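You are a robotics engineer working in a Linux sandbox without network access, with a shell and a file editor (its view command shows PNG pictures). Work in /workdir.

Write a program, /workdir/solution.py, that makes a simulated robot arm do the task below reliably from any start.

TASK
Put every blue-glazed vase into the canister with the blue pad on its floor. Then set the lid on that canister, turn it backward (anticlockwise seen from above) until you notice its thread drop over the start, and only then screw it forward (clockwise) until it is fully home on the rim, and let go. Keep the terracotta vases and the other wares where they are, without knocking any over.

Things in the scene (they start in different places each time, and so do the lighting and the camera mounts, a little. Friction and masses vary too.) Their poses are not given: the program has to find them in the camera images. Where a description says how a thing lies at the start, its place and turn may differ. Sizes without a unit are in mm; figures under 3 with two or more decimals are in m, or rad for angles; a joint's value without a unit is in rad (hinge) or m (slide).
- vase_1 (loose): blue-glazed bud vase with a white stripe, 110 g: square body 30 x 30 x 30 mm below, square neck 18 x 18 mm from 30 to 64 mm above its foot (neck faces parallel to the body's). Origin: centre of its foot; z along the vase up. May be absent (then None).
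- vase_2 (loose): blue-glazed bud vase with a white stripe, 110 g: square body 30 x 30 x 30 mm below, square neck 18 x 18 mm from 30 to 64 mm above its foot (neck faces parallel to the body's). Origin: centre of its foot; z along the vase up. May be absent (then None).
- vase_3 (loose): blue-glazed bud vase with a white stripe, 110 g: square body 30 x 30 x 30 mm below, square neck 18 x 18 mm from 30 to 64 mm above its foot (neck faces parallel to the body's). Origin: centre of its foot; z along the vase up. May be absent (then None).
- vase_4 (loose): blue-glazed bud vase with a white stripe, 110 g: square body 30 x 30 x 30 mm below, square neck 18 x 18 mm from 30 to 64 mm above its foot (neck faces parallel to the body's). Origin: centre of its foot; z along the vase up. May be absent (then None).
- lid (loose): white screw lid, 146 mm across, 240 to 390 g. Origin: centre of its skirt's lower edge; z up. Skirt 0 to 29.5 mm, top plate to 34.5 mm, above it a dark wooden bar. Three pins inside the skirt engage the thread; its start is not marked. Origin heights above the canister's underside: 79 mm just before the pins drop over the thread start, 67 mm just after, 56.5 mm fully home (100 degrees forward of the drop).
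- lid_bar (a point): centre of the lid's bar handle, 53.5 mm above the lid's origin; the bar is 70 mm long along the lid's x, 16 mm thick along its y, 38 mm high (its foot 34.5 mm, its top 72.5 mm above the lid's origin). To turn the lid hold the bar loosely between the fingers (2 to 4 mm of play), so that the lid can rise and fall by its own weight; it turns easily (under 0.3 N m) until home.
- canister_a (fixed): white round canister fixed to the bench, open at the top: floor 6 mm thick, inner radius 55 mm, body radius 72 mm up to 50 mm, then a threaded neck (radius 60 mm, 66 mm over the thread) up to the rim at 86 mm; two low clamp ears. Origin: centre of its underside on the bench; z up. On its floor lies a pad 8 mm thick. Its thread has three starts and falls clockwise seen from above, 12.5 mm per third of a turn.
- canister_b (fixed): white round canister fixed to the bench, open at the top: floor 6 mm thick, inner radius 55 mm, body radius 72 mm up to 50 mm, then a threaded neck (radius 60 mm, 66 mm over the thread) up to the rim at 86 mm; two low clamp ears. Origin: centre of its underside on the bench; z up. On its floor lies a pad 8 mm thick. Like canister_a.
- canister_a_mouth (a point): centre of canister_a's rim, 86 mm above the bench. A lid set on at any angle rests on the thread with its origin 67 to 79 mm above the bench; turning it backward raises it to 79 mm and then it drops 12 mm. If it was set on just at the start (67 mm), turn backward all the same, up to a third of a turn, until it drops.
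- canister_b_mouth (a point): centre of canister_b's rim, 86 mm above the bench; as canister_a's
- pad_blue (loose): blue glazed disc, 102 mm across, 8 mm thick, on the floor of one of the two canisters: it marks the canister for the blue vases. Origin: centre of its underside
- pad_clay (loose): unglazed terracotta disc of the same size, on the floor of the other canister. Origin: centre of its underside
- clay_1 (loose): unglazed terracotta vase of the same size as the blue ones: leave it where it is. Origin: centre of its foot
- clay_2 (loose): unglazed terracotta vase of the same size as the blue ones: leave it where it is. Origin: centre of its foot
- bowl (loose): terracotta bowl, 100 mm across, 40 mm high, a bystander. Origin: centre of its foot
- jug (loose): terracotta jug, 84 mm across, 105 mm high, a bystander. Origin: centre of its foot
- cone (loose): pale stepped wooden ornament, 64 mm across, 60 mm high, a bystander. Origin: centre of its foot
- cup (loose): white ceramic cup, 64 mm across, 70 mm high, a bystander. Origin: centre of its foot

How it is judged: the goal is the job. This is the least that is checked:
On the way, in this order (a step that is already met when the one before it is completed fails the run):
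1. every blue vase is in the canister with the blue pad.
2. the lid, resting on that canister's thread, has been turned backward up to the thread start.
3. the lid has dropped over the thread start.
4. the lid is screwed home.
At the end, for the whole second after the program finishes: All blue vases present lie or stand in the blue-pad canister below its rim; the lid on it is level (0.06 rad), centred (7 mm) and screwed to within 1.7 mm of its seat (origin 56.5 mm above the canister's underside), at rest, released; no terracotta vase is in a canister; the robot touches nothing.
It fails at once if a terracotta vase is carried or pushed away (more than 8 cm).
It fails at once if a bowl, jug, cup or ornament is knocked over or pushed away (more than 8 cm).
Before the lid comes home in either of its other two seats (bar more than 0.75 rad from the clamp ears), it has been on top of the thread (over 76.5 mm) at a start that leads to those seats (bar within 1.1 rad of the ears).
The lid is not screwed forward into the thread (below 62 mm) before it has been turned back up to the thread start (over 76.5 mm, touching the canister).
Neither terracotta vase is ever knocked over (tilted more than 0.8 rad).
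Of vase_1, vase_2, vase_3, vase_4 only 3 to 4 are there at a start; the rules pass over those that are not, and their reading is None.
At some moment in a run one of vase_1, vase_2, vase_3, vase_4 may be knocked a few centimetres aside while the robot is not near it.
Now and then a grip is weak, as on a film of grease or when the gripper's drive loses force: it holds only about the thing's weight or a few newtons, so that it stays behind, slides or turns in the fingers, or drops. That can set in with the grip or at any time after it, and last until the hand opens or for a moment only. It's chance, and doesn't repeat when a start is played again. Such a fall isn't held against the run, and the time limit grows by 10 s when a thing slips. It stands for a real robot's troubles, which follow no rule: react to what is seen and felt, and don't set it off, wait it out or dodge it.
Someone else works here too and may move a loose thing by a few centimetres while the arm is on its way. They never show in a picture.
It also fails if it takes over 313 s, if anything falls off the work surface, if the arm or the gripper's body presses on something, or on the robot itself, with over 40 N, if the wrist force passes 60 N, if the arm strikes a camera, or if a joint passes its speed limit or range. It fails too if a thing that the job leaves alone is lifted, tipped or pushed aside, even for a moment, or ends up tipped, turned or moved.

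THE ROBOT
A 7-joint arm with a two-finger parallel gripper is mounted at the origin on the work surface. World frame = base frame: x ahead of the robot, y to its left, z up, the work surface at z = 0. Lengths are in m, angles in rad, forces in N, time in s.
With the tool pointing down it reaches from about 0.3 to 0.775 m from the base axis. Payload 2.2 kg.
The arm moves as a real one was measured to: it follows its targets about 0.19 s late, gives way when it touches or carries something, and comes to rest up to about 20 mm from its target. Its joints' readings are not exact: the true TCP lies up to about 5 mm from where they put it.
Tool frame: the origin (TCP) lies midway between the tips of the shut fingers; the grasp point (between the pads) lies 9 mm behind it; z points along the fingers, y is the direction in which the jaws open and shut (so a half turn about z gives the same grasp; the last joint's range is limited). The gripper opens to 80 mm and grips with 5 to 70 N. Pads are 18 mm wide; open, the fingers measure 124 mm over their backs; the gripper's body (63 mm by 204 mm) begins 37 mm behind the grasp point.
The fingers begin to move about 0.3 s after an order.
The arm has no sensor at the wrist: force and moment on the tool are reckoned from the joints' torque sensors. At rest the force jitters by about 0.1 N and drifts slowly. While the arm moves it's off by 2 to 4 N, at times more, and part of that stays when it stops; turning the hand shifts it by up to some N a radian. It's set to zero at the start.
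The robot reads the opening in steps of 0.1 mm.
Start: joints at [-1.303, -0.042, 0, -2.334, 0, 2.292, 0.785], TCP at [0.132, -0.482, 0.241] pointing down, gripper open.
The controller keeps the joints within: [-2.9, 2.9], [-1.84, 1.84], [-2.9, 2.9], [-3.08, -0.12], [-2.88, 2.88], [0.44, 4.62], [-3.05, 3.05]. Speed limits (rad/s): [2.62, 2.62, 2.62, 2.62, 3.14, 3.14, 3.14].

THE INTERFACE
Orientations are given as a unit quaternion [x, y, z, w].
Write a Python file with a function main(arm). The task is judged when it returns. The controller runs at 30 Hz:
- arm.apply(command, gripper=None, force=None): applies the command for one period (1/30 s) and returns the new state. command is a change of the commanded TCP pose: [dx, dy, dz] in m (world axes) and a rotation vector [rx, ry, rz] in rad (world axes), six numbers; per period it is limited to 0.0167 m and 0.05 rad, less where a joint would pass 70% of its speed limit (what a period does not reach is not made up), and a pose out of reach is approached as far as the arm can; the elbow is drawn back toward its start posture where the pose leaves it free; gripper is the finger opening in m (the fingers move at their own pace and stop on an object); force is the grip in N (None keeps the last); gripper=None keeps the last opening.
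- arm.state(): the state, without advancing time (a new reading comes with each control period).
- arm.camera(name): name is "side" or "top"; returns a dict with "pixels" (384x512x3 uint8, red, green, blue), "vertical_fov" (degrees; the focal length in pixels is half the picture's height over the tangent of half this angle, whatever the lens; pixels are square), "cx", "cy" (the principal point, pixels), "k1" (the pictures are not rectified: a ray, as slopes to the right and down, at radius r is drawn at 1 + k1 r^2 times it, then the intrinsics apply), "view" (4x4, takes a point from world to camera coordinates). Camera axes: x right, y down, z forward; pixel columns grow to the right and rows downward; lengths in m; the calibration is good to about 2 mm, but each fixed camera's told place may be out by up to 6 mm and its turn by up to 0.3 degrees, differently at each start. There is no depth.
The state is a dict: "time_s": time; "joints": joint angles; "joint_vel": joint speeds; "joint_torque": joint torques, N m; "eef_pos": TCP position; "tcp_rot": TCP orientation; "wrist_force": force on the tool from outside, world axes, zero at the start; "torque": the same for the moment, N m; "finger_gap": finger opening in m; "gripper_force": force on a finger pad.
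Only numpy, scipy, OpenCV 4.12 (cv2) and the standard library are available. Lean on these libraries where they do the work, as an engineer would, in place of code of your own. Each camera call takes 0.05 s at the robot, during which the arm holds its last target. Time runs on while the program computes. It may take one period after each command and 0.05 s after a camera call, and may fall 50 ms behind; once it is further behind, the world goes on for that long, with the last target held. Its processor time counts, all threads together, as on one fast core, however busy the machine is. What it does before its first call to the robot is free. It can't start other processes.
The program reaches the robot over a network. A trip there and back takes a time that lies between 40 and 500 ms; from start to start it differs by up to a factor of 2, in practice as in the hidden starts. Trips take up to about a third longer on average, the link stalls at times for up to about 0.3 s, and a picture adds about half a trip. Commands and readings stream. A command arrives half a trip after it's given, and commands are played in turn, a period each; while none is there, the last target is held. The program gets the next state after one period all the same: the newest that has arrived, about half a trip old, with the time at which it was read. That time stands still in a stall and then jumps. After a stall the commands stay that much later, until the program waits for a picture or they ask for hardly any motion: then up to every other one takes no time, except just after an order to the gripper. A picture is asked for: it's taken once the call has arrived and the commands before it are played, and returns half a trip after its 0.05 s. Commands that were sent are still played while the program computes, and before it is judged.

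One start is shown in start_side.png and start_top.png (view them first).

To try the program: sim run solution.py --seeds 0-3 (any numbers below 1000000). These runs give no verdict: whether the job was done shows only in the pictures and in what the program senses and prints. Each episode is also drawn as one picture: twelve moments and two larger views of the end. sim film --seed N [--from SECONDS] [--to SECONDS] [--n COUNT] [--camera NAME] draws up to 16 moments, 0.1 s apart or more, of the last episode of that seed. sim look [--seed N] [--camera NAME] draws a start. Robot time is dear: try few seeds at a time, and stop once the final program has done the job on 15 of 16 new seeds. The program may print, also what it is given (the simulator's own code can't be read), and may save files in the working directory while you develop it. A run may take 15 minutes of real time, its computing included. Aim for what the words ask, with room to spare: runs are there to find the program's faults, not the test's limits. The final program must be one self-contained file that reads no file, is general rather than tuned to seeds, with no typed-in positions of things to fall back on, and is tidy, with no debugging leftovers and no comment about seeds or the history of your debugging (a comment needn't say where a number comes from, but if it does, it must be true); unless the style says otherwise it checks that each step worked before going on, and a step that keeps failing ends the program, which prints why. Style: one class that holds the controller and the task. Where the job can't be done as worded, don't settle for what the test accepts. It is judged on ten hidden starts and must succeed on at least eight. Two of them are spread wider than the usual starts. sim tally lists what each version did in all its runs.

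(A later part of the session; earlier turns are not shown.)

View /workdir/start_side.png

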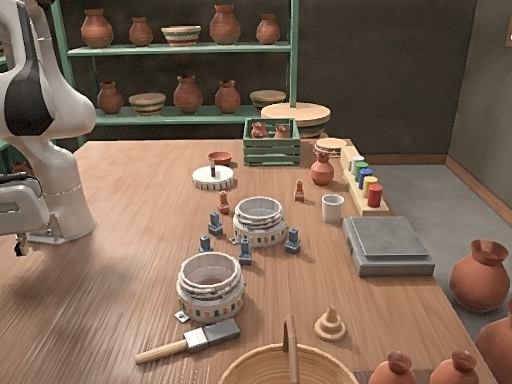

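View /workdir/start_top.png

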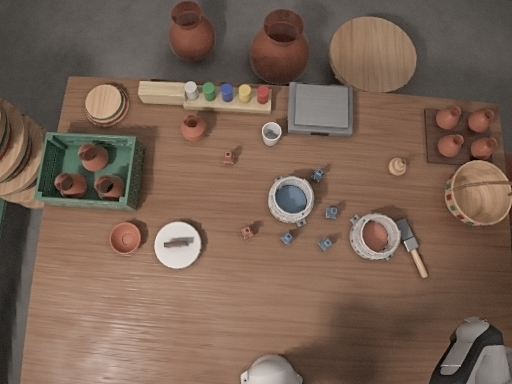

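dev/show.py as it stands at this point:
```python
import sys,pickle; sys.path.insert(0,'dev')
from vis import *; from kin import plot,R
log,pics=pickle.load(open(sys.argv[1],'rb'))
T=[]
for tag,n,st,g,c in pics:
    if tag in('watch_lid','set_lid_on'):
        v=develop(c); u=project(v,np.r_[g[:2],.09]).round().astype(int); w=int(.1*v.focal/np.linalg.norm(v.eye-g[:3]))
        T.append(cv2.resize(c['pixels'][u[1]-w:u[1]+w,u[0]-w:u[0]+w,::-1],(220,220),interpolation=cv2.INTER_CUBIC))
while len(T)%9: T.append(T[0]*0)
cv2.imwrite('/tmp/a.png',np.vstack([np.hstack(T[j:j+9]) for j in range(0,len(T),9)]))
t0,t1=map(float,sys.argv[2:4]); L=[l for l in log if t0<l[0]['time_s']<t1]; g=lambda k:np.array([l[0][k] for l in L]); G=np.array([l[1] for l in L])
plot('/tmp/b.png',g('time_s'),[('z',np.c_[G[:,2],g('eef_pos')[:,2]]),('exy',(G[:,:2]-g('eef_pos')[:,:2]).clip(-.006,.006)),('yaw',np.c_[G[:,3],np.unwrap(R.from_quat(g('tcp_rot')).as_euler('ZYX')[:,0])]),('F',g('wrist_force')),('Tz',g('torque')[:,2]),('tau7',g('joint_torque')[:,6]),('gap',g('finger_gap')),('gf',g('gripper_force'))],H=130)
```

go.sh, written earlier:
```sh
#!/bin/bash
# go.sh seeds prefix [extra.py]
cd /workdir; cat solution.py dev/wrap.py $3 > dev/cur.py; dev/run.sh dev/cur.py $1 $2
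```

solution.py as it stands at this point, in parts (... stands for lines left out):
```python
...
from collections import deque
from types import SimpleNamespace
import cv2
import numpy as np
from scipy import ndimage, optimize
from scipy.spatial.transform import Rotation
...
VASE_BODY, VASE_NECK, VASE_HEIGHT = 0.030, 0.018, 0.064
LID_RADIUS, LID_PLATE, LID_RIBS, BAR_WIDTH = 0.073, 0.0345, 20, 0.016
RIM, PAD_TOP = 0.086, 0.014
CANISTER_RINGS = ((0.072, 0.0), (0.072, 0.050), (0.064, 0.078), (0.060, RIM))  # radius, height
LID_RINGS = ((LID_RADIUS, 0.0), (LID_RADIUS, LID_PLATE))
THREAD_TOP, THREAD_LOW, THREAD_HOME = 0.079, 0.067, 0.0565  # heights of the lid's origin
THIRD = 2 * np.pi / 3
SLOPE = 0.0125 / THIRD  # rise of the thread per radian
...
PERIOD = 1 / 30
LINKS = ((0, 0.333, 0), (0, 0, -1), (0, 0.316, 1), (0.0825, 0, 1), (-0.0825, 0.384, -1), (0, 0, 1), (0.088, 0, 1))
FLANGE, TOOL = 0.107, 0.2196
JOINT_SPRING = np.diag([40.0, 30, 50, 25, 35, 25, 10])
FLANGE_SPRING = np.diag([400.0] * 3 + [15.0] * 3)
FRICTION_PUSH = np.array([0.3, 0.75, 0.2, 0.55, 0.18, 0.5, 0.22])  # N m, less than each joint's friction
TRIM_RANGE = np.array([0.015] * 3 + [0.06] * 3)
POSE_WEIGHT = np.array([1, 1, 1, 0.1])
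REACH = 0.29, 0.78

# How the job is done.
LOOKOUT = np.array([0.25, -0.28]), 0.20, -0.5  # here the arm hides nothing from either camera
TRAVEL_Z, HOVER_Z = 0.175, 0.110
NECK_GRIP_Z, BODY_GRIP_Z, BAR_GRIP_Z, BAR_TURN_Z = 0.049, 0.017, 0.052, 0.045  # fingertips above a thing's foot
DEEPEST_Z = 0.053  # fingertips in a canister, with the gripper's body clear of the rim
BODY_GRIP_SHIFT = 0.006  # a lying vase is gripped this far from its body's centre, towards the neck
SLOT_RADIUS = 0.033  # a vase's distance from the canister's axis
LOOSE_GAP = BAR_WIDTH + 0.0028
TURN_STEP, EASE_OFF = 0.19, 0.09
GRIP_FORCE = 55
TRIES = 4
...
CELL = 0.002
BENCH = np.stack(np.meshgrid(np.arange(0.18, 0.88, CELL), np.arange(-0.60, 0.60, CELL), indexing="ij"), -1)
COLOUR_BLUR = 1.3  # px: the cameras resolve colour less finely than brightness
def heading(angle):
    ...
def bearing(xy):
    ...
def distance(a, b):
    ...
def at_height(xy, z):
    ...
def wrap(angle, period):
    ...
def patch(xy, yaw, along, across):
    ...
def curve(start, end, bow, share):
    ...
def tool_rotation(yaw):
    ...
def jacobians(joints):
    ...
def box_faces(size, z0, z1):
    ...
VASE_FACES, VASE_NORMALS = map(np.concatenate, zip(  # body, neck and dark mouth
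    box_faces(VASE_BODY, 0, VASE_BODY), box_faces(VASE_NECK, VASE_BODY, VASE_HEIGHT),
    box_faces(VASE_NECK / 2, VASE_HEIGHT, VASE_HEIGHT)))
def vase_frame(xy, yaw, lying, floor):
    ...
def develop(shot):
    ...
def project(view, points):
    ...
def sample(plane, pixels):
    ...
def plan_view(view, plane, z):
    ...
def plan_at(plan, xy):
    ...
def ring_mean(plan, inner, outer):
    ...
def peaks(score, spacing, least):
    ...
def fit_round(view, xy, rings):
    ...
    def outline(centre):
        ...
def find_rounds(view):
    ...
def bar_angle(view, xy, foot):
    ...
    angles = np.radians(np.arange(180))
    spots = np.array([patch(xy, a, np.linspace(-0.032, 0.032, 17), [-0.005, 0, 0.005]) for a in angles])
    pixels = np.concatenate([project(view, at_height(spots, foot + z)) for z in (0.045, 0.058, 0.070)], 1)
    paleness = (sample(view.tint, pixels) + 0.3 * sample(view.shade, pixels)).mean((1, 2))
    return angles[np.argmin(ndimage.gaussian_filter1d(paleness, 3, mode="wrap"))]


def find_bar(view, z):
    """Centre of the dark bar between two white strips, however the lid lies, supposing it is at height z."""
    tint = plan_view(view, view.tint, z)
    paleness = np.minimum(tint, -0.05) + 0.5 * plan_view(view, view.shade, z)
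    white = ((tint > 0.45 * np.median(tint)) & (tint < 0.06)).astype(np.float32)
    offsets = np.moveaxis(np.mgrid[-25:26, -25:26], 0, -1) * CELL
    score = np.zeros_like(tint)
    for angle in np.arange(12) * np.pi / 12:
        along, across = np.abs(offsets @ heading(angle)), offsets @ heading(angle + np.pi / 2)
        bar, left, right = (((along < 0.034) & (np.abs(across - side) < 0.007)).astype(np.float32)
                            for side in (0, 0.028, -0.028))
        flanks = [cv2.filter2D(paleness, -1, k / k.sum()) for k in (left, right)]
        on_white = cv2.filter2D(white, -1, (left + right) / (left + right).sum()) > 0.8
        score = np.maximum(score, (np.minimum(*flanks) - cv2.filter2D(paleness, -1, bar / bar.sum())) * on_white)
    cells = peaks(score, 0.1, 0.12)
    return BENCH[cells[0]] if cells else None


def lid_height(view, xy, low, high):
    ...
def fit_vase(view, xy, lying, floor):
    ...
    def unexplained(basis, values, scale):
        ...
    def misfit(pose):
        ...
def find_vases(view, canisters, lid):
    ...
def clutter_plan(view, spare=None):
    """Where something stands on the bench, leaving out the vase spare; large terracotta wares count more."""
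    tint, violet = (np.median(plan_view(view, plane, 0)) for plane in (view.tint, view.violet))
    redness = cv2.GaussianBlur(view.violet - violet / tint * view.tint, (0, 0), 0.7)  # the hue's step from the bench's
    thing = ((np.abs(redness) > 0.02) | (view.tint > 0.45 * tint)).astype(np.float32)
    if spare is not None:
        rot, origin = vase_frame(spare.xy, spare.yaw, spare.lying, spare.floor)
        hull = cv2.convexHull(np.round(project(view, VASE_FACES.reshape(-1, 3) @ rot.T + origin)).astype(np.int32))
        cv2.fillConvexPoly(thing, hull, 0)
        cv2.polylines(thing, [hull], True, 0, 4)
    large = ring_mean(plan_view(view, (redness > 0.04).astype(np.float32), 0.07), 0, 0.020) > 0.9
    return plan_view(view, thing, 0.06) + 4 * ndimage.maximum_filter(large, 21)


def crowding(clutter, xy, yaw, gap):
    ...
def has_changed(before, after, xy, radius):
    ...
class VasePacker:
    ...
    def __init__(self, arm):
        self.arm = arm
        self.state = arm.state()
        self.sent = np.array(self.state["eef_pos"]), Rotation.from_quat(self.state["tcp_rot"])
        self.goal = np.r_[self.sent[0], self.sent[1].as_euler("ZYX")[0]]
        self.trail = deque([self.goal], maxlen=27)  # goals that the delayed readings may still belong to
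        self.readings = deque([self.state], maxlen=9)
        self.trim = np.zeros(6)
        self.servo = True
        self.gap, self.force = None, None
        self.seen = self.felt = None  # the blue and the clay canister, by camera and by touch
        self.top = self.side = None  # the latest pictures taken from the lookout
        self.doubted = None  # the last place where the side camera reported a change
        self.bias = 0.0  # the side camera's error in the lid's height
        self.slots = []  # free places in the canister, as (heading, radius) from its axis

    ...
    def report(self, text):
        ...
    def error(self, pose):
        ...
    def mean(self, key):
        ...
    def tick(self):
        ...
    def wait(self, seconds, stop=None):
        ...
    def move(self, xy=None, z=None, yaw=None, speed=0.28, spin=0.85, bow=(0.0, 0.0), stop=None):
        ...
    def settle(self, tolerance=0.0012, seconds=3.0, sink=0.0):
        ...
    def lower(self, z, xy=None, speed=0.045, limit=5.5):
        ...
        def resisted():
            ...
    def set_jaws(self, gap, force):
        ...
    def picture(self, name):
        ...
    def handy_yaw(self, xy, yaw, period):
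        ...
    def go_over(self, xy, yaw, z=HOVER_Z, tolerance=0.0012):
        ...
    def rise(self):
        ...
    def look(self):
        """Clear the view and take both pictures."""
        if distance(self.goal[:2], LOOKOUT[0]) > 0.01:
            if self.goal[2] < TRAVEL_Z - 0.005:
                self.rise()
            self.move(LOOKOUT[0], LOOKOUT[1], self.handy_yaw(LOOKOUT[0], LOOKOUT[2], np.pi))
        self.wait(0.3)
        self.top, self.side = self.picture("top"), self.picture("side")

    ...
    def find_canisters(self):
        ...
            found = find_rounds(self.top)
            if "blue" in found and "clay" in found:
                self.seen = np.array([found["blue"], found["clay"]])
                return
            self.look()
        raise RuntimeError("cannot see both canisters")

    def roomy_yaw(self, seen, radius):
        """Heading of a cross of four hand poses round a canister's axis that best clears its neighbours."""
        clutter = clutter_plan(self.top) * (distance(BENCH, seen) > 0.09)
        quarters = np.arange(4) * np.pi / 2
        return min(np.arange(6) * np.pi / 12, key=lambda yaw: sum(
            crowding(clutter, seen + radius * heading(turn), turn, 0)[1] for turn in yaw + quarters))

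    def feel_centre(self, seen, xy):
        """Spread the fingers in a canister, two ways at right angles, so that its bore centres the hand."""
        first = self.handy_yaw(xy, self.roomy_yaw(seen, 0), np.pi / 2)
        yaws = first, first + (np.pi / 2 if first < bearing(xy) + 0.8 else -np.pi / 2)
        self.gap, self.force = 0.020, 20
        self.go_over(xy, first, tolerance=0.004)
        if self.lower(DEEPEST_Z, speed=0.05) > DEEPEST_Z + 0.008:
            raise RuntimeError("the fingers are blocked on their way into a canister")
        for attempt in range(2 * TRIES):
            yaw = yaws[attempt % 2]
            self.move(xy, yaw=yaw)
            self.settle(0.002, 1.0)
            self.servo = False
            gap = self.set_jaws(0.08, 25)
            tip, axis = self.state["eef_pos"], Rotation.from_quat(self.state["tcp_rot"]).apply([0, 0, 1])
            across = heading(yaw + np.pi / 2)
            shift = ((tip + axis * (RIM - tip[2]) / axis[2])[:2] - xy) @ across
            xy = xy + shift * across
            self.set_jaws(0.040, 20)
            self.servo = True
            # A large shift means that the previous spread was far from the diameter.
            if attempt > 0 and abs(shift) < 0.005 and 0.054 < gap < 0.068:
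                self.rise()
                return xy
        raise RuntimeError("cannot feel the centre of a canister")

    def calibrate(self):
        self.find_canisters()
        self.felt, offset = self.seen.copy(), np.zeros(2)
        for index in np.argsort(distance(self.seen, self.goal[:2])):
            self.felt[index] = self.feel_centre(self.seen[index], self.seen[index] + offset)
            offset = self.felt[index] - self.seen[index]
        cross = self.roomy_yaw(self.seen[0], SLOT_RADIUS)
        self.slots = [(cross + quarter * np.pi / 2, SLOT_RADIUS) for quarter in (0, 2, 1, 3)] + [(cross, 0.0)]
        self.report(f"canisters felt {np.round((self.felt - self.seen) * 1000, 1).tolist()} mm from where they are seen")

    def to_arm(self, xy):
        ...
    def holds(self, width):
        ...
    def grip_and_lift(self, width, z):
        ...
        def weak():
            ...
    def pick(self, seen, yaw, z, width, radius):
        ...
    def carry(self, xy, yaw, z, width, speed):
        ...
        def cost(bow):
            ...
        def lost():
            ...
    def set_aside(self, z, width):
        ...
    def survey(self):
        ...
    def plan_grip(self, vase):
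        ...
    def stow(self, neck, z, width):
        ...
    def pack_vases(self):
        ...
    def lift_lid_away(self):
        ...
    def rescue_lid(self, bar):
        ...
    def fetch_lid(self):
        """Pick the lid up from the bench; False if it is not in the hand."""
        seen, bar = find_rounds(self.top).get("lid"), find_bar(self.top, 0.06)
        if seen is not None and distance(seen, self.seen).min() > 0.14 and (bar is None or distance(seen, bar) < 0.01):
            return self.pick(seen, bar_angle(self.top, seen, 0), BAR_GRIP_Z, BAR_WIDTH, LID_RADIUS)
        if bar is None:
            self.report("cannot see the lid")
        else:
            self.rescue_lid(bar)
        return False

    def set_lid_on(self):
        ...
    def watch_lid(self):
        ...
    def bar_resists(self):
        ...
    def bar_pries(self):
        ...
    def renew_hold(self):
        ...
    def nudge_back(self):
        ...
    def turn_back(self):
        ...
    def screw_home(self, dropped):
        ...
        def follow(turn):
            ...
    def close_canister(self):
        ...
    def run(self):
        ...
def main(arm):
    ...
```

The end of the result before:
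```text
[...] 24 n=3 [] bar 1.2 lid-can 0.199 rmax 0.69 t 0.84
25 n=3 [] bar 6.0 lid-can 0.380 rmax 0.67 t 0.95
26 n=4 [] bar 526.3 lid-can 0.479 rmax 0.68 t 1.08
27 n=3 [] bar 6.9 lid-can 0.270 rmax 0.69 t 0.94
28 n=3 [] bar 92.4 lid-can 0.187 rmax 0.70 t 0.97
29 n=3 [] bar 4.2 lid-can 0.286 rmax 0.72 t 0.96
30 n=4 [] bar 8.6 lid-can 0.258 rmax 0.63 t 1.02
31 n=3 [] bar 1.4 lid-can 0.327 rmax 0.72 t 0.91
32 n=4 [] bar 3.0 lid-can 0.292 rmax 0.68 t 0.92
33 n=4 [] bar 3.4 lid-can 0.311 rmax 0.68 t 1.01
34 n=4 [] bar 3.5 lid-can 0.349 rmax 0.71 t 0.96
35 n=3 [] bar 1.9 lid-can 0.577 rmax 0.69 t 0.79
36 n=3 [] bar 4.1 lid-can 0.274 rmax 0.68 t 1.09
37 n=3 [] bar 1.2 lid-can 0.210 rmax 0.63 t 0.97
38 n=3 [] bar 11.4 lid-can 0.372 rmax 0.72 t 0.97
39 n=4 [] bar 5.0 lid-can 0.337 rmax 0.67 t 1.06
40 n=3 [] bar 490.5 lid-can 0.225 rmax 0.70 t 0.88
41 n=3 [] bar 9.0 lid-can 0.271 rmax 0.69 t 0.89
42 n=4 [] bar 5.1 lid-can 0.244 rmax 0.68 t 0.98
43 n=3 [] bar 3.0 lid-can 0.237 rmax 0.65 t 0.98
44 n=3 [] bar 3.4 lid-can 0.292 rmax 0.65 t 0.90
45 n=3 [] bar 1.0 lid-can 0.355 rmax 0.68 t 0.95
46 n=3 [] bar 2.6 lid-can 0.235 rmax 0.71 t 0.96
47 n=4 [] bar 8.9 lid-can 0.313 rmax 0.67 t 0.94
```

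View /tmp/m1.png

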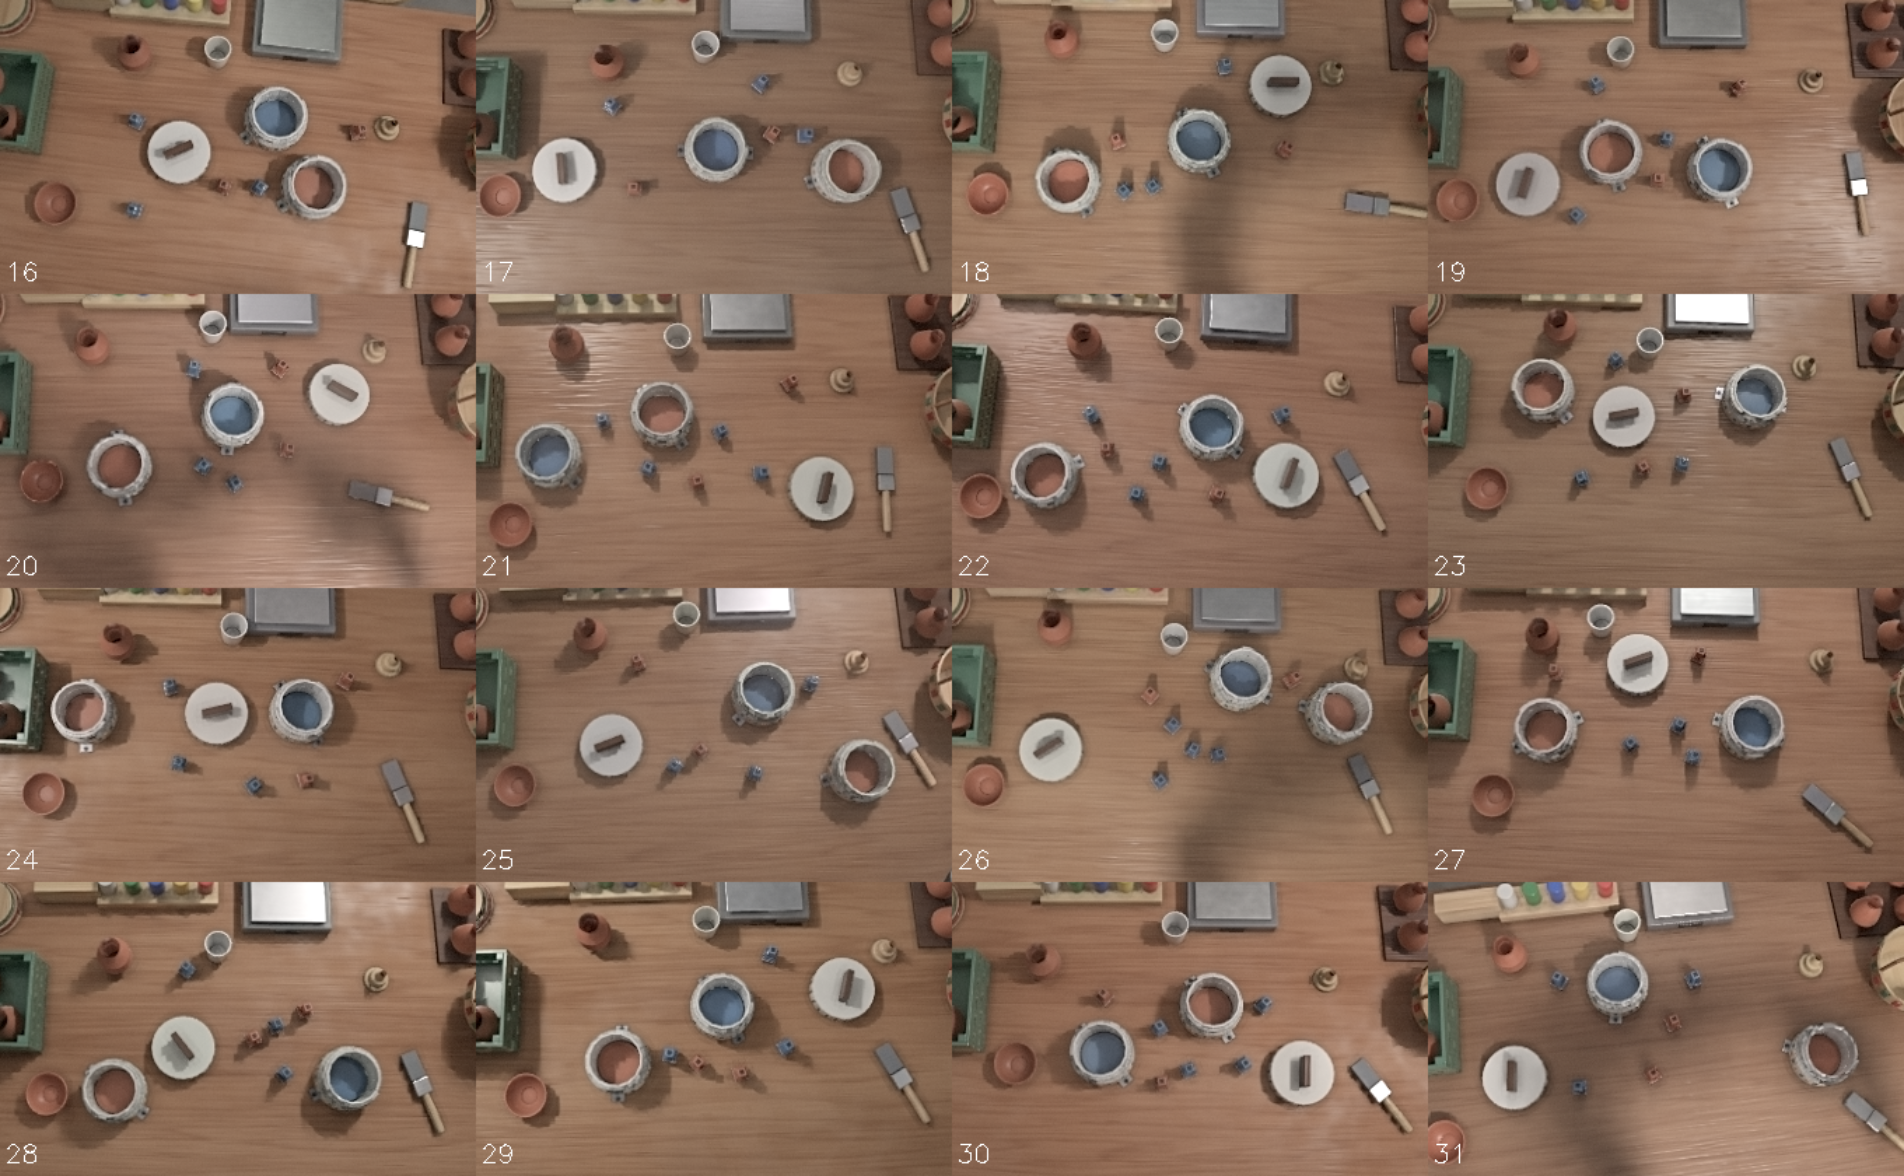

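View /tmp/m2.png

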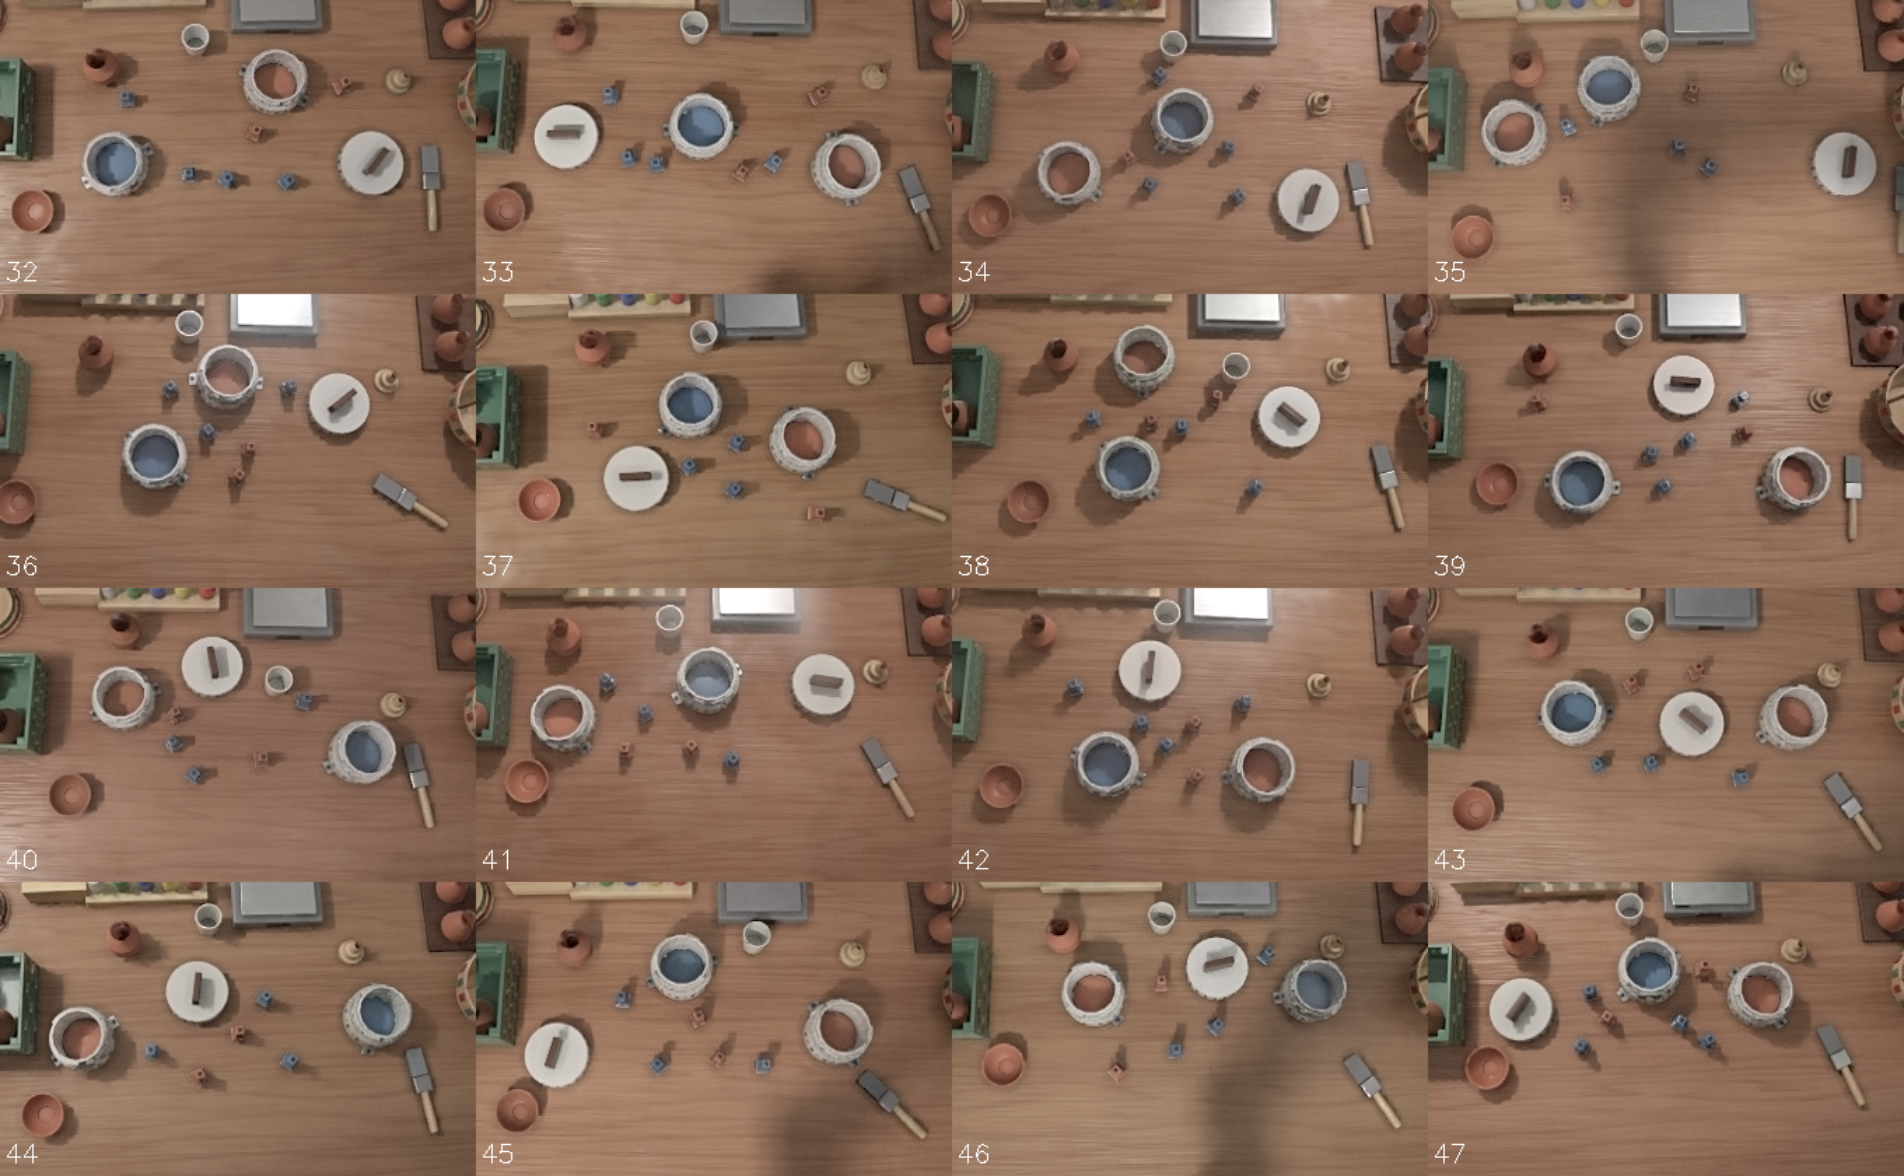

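```bash
cd /workdir; python3 - <<'E'
s=open('solution.py').read()
def rep(a,b):
    global s
    assert s.count(a)==1,(s.count(a),a); s=s.replace(a,b)
rep('''def find_bar(view, z):
    """Centre of the dark bar between two white strips, however the lid lies, supposing it is at height z."""''',
'''def find_bar(view, z, near):
    """Centre of the lid's bar, a dark strip between two white ones, near a place and supposed at height z."""''')
rep("    cells = peaks(score, 0.1, 0.12)","    cells = peaks(score * np.clip(1 - (distance(BENCH, near) / 0.22) ** 2, 0, 1), 0.1, 0.1)")
rep('''        seen, bar = find_rounds(self.top).get("lid"), find_bar(self.top, 0.06)
        if seen is not None and distance(seen, self.seen).min() > 0.14 and (bar is None or distance(seen, bar) < 0.01):
            return self.pick(seen, bar_angle(self.top, seen, 0), BAR_GRIP_Z, BAR_WIDTH, LID_RADIUS)
''','''        seen = find_rounds(self.top).get("lid")
        if seen is not None and distance(seen, self.seen).min() > 0.138:
            return self.pick(seen, bar_angle(self.top, seen, 0), BAR_GRIP_Z, BAR_WIDTH, LID_RADIUS)
        bar = find_bar(self.top, 0.06, self.left_at)
''')
rep('''        if distance(self.goal[:2], LOOKOUT[0]) > 0.01:
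''','''        if distance(self.goal[:2], LOOKOUT[0]) > 0.01:
            self.left_at = self.state["eef_pos"][:2]
''')
rep("        self.doubted = None  #","        self.left_at = None  # where the hand was before it last went to the lookout\n        self.doubted = None  #")
rep("(redness > 0.04).astype","(np.abs(redness + 0.025) > 0.065).astype")
rep("large terracotta wares count more.","large terracotta or green things count more.")
a=s.index("    def roomy_yaw("); b=s.index("        self.gap, self.force = 0.020, 20")
s=s[:a]+'''    def roomy_yaw(self, seen, radius, turns):
        """The yaw at which a set of hand poses round a canister's axis best clears its neighbours."""
        clutter = clutter_plan(self.top) * (distance(BENCH, seen) > 0.085)
        return min(np.arange(12) * np.pi / 12, key=lambda yaw: sum(
            crowding(clutter, seen + radius * heading(turn), turn, 0)[1] for turn in yaw + turns))

    def feel_centre(self, seen, xy):
        """Spread the fingers in a canister, two ways at right angles, so that its bore centres the hand."""
        middle = self.roomy_yaw(seen, 0, np.linspace(-1, 1, 5) * np.pi / 4)
        middle = bearing(xy) + 0.5 + wrap(middle - bearing(xy) - 0.5, np.pi)
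        yaws = sorted([middle - np.pi / 4, middle + np.pi / 4], key=lambda yaw: abs(yaw - self.goal[3]))
'''+s[b:]
rep("self.go_over(xy, first, tolerance=0.004)","self.go_over(xy, yaws[0], tolerance=0.004)")
rep('''            raise RuntimeError("the fingers are blocked on their way into a canister")
''','''            self.rise()
            return None
''')
rep('''        raise RuntimeError("cannot feel the centre of a canister")
''','''        self.rise()
        return None
''')
rep('''so that its bore centres the hand."""''','''so that its bore centres the hand.

        Returns the centre, or None if it cannot be felt.
        """''')
a=s.index("        self.felt, offset = self.seen.copy()"); b=s.index("        self.slots = [(cross")
s=s[:a]+'''        offsets = {}
        for index in np.argsort(distance(self.seen, self.goal[:2])):
            centre = self.feel_centre(self.seen[index], self.seen[index] + next(iter(offsets.values()), 0))
            if centre is None:
                self.report(f"cannot feel the centre of the canister at {self.seen[index].round(3)}")
            else:
                offsets[index] = centre - self.seen[index]
        if not offsets:
            raise RuntimeError("cannot tie the camera to the arm")
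        self.felt = self.seen + [offsets.get(index, offsets.get(1 - index)) for index in (0, 1)]
        cross = self.roomy_yaw(self.seen[0], SLOT_RADIUS, np.arange(4) * np.pi / 2)
'''+s[b:]
rep("DEEPEST_Z = 0.053","DEEPEST_Z = 0.052")
open('solution.py','w').write(s)
E
dev/go.sh 21,24,32,35 b
```

```text
seed 21: ran (207.42 s, 3.88 s of it while the program computed)
  peaks (forces smoothed over 0.04 s; joint_speed as a share of its limit): {'wrist_N': 14.25, 'joint_speed': 0.36}; upsets: ['vase_1 knocked at 41.8 s']
  printed:
      38.8 s  canisters felt [[-6.8, -10.0], [-8.5, -6.8]] mm from where they are seen
      43.7 s  4 blue vases
      62.0 s  a vase is in the canister
      87.4 s  a vase is in the canister
     112.0 s  a vase is in the canister
     137.1 s  a vase is in the canister
     142.3 s  no blue vase is left outside
     159.3 s  the lid rests 83.1 mm high
     163.4 s  the lid rests 82.2 mm high
     169.2 s  the lid rests 69.4 mm high
     190.6 s  lid heights in mm: 69 63 71 66 67 75 76 78 77 79 69 70
     190.6 s  the lid has dropped over the thread start
     205.0 s  tight after 158 degrees of the hand, 14.0 mm lower
     205.9 s  done: the lid is home
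seed 24: ran (248.69 s, 2.86 s of it while the program computed)
  peaks (forces smoothed over 0.04 s; joint_speed as a share of its limit): {'wrist_N': 12.1, 'joint_speed': 0.38}; upsets: ['vase_2 was moved 35 mm at 22.9 s', 'vase_3 knocked at 30.8 s']
  printed:
      38.8 s  canisters felt [[4.1, -8.2], [6.0, -10.8]] mm from where they are seen
      44.1 s  3 blue vases
      64.4 s  a vase is in the canister
      88.9 s  a vase is in the canister
     116.7 s  a vase is in the canister
     123.0 s  no blue vase is left outside
     140.3 s  the lid rests 65.4 mm high
     167.1 s  lid heights in mm: 72 73 73 74 76 77 78 80 82 83 82 78 78 80 68 70
     167.1 s  the lid has dropped over the thread start
     178.9 s  tight after 127 degrees of the hand, 0.5 mm lower
     221.7 s  the lid rests 79.5 mm high
     231.5 s  lid heights in mm: 79 80 81 69 71
     231.5 s  the lid has dropped over the thread start
     246.2 s  tight after 164 degrees of the hand, 13.0 mm lower
     247.1 s  done: the lid is home
seed 32: ran (202.63 s, 3.52 s of it while the program computed)
  peaks (forces smoothed over 0.04 s; joint_speed as a share of its limit): {'wrist_N': 13.7, 'joint_speed': 0.4}; upsets: ['vase_4 knocked at 23.8 s']
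  printed:
      40.0 s  canisters felt [[2.2, -10.4], [-0.5, -8.8]] mm from where they are seen
      45.9 s  4 blue vases
      65.4 s  a vase is in the canister
      91.7 s  a vase is in the canister
     115.7 s  a vase is in the canister
     140.4 s  a vase is in the canister
     145.0 s  no blue vase is left outside
     162.9 s  the lid rests 78.9 mm high
     168.7 s  lid heights in mm: 80 67 69
     186.9 s  lid heights in mm: 69 71 72 73 75 75 76 76 78 78 68 67
     186.9 s  the lid has dropped over the thread start
     200.3 s  tight after 160 degrees of the hand, 9.5 mm lower
     201.2 s  done: the lid is home
seed 35: ran (157.78 s, 2.69 s of it while the program computed)
  peaks (forces smoothed over 0.04 s; joint_speed as a share of its limit): {'wrist_N': 19.17, 'joint_speed': 0.34}; upsets: ['vase_1 was moved 22 mm at 3.4 s']
  printed:
      32.5 s  canisters felt [[-1.9, -3.2], [-1.6, -5.1]] mm from where they are seen
      36.7 s  3 blue vases
      56.3 s  a vase is in the canister
      80.5 s  a vase is in the canister
     102.5 s  a vase is in the canister
     107.3 s  no blue vase is left outside
     124.0 s  the lid rests 72.4 mm high
     140.3 s  lid heights in mm: 72 73 76 78 79 80 82 70 70
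     140.3 s  the lid has dropped over the thread start
     155.3 s  tight after 165 degrees of the hand, 12.5 mm lower
     156.2 s  done: the lid is home
seed 21 drawn, picture: /workdir/pics/film_63_21.png
seed 24 drawn, picture: /workdir/pics/film_63_24.png
seed 32 drawn, picture: /workdir/pics/film_63_32.png
seed 35 drawn, picture: /workdir/pics/film_63_35.png
4 run
```

```bash
cd /workdir; python3 dev/show.py data/b_21.pkl 152 206; cp /tmp/a.png /tmp/a2.png;  python3 dev/show.py data/b_24.pkl 132 192
```

View /tmp/a.png

View /tmp/b.png

View /tmp/a2.png

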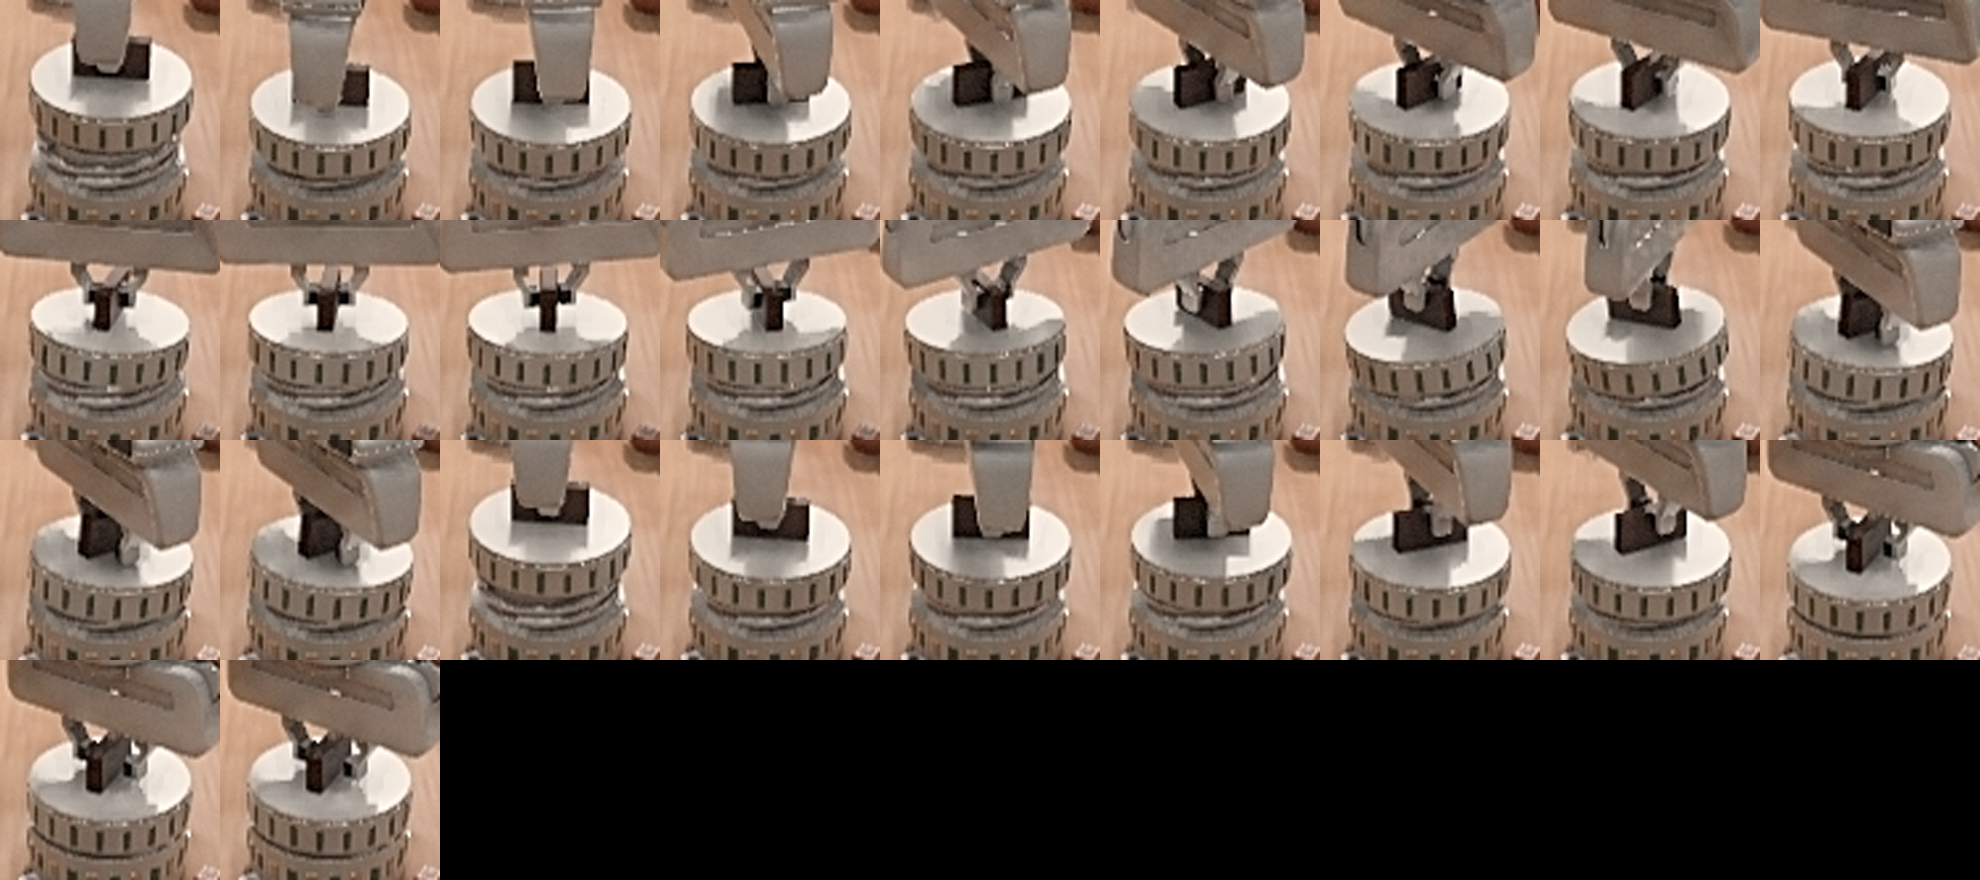

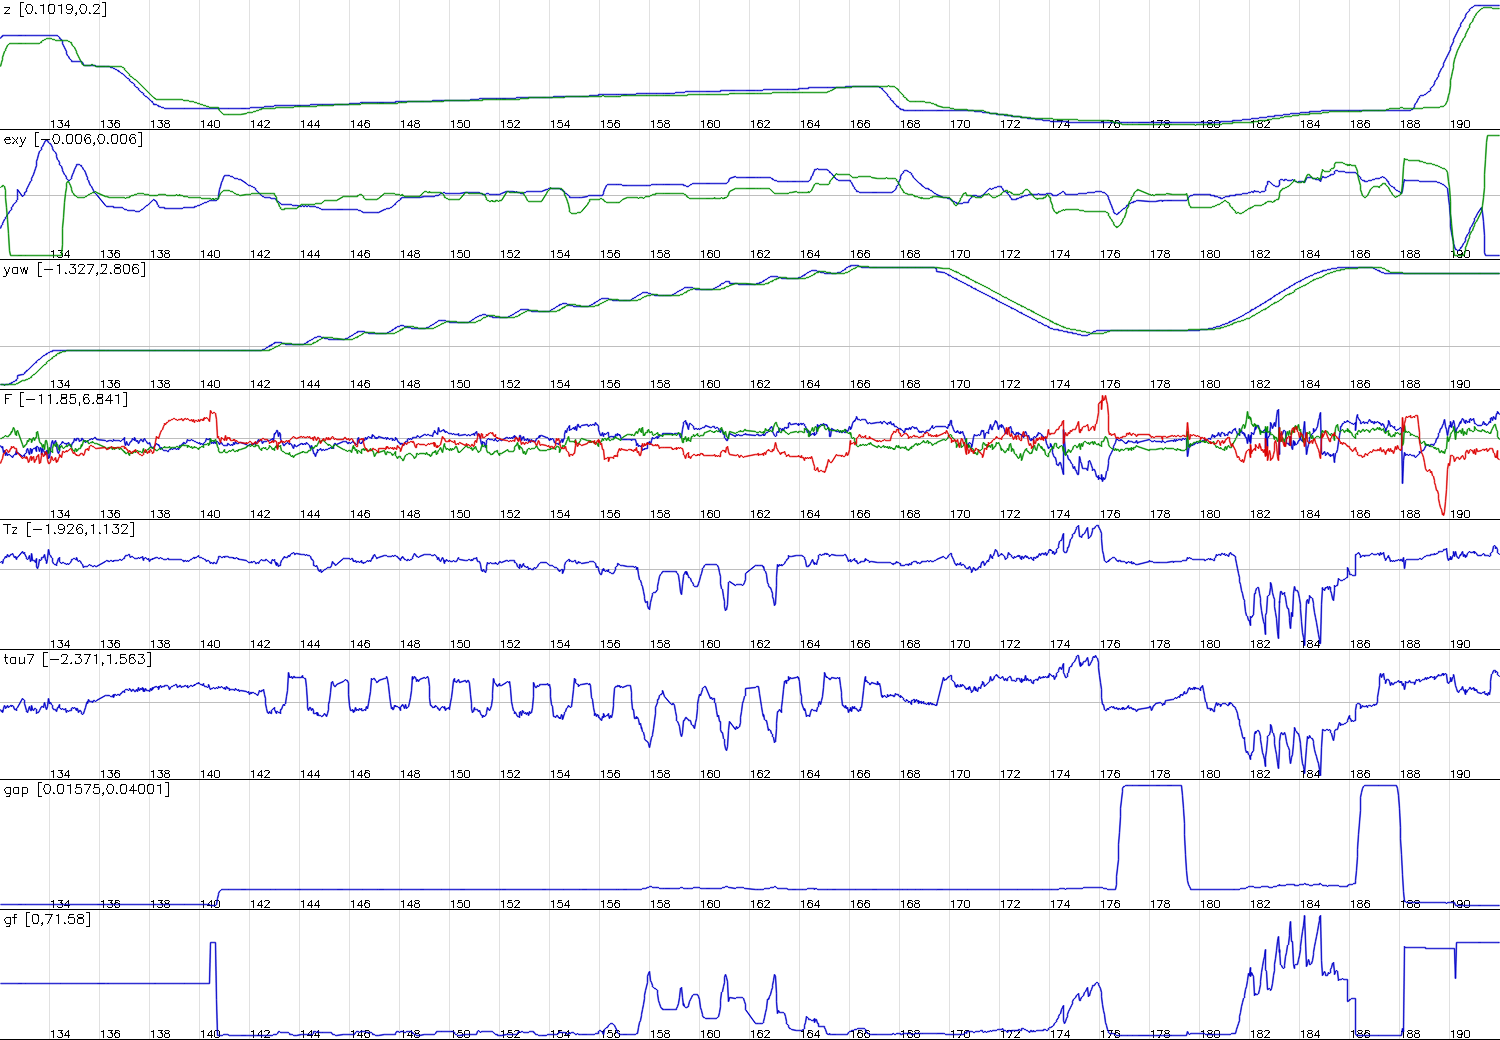

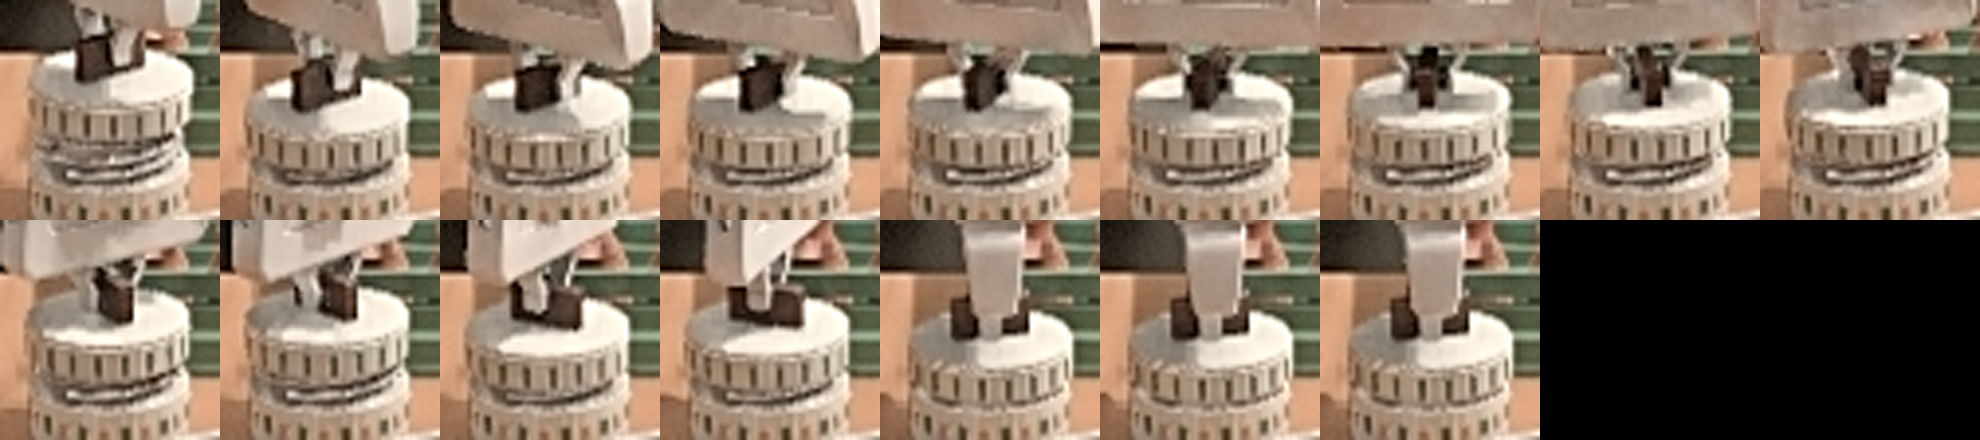

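```bash
cd /workdir; cat > dev/t6.py <<'E'
import sys,pickle,time,glob; sys.path[:0]=['.']
from solution import *
def circ(view,xy,z,inside,outside):
    n=heading(np.linspace(0,2*np.pi,120,endpoint=False))
    def cost(p):
        c=xy+p/1000; f=lambda r:sample(view.shade,project(view,at_height(c+r*n,z)))
        a=f(inside)
        return -sum(np.tanh((a-f(r))/.5).mean() for r in outside)
    return xy+optimize.minimize(cost,[0,0],method='Nelder-Mead',options=dict(initial_simplex=[[0,0],[1.5,0],[0,1.5]],xatol=.02)).x/1000
A={'can':[],'lid':[]}; T=[]
for i in range(48):
    d=pickle.load(open(f'data/cap_{i}.pkl','rb')); v=develop(d['top']); r=find_rounds(v)
    for k,xy in r.items():
        p=circ(v,xy,LID_PLATE,.0715,[.0745]) if k=='lid' else circ(v,xy,RIM,.0575,[.0535,.0615])
        A['lid' if k=='lid' else 'can'].append(np.r_[xy-v.eye[:2],(p-xy)*1e3])
        if i in(3,21,24,32,35,1,10,13):
            z=LID_PLATE if k=='lid' else RIM; g=np.stack(np.meshgrid(np.linspace(.095,-.095,230),np.linspace(.095,-.095,230),indexing='ij'),-1)
            im=cv2.remap(d['top']['pixels'][...,::-1].copy(),project(v,at_height(p+g,z)).astype(np.float32),None,cv2.INTER_CUBIC)
            for rr in ([.073] if k=='lid' else [.055,.060]):
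                for a in range(0,360,30): cv2.ellipse(im,(1832,1832),(int(rr/.19*229*16),)*2,0,a,a+8,(0,0,255),1,cv2.LINE_AA,4)
            T.append(im)
cv2.imwrite('/tmp/a.png',np.vstack([np.hstack(T[j*8:j*8+8]) for j in range(3)]))
for k,a in A.items():
    a=np.array(a); X=np.c_[a[:,:2],np.ones(len(a))]; c=np.linalg.lstsq(X,a[:,2:],rcond=None)[0]; print(k,c.round(2).tolist(),'res',(a[:,2:]-X@c).std(0).round(2),'raw',a[:,2:].std(0).round(2),np.abs(a[:,2:]).max(0).round(1))
E
python3 dev/t6.py
```

View /tmp/a.png

```text
can [[-6.14, -0.38], [-0.41, -6.31], [-0.32, 0.13]] res [0.84 0.87] raw [0.98 1.63] [3.8 5.9]
lid [[-1.53, 0.7], [-0.91, -1.97], [-0.58, -0.05]] res [0.8  0.88] raw [0.84 1.03] [3.  2.4]
```

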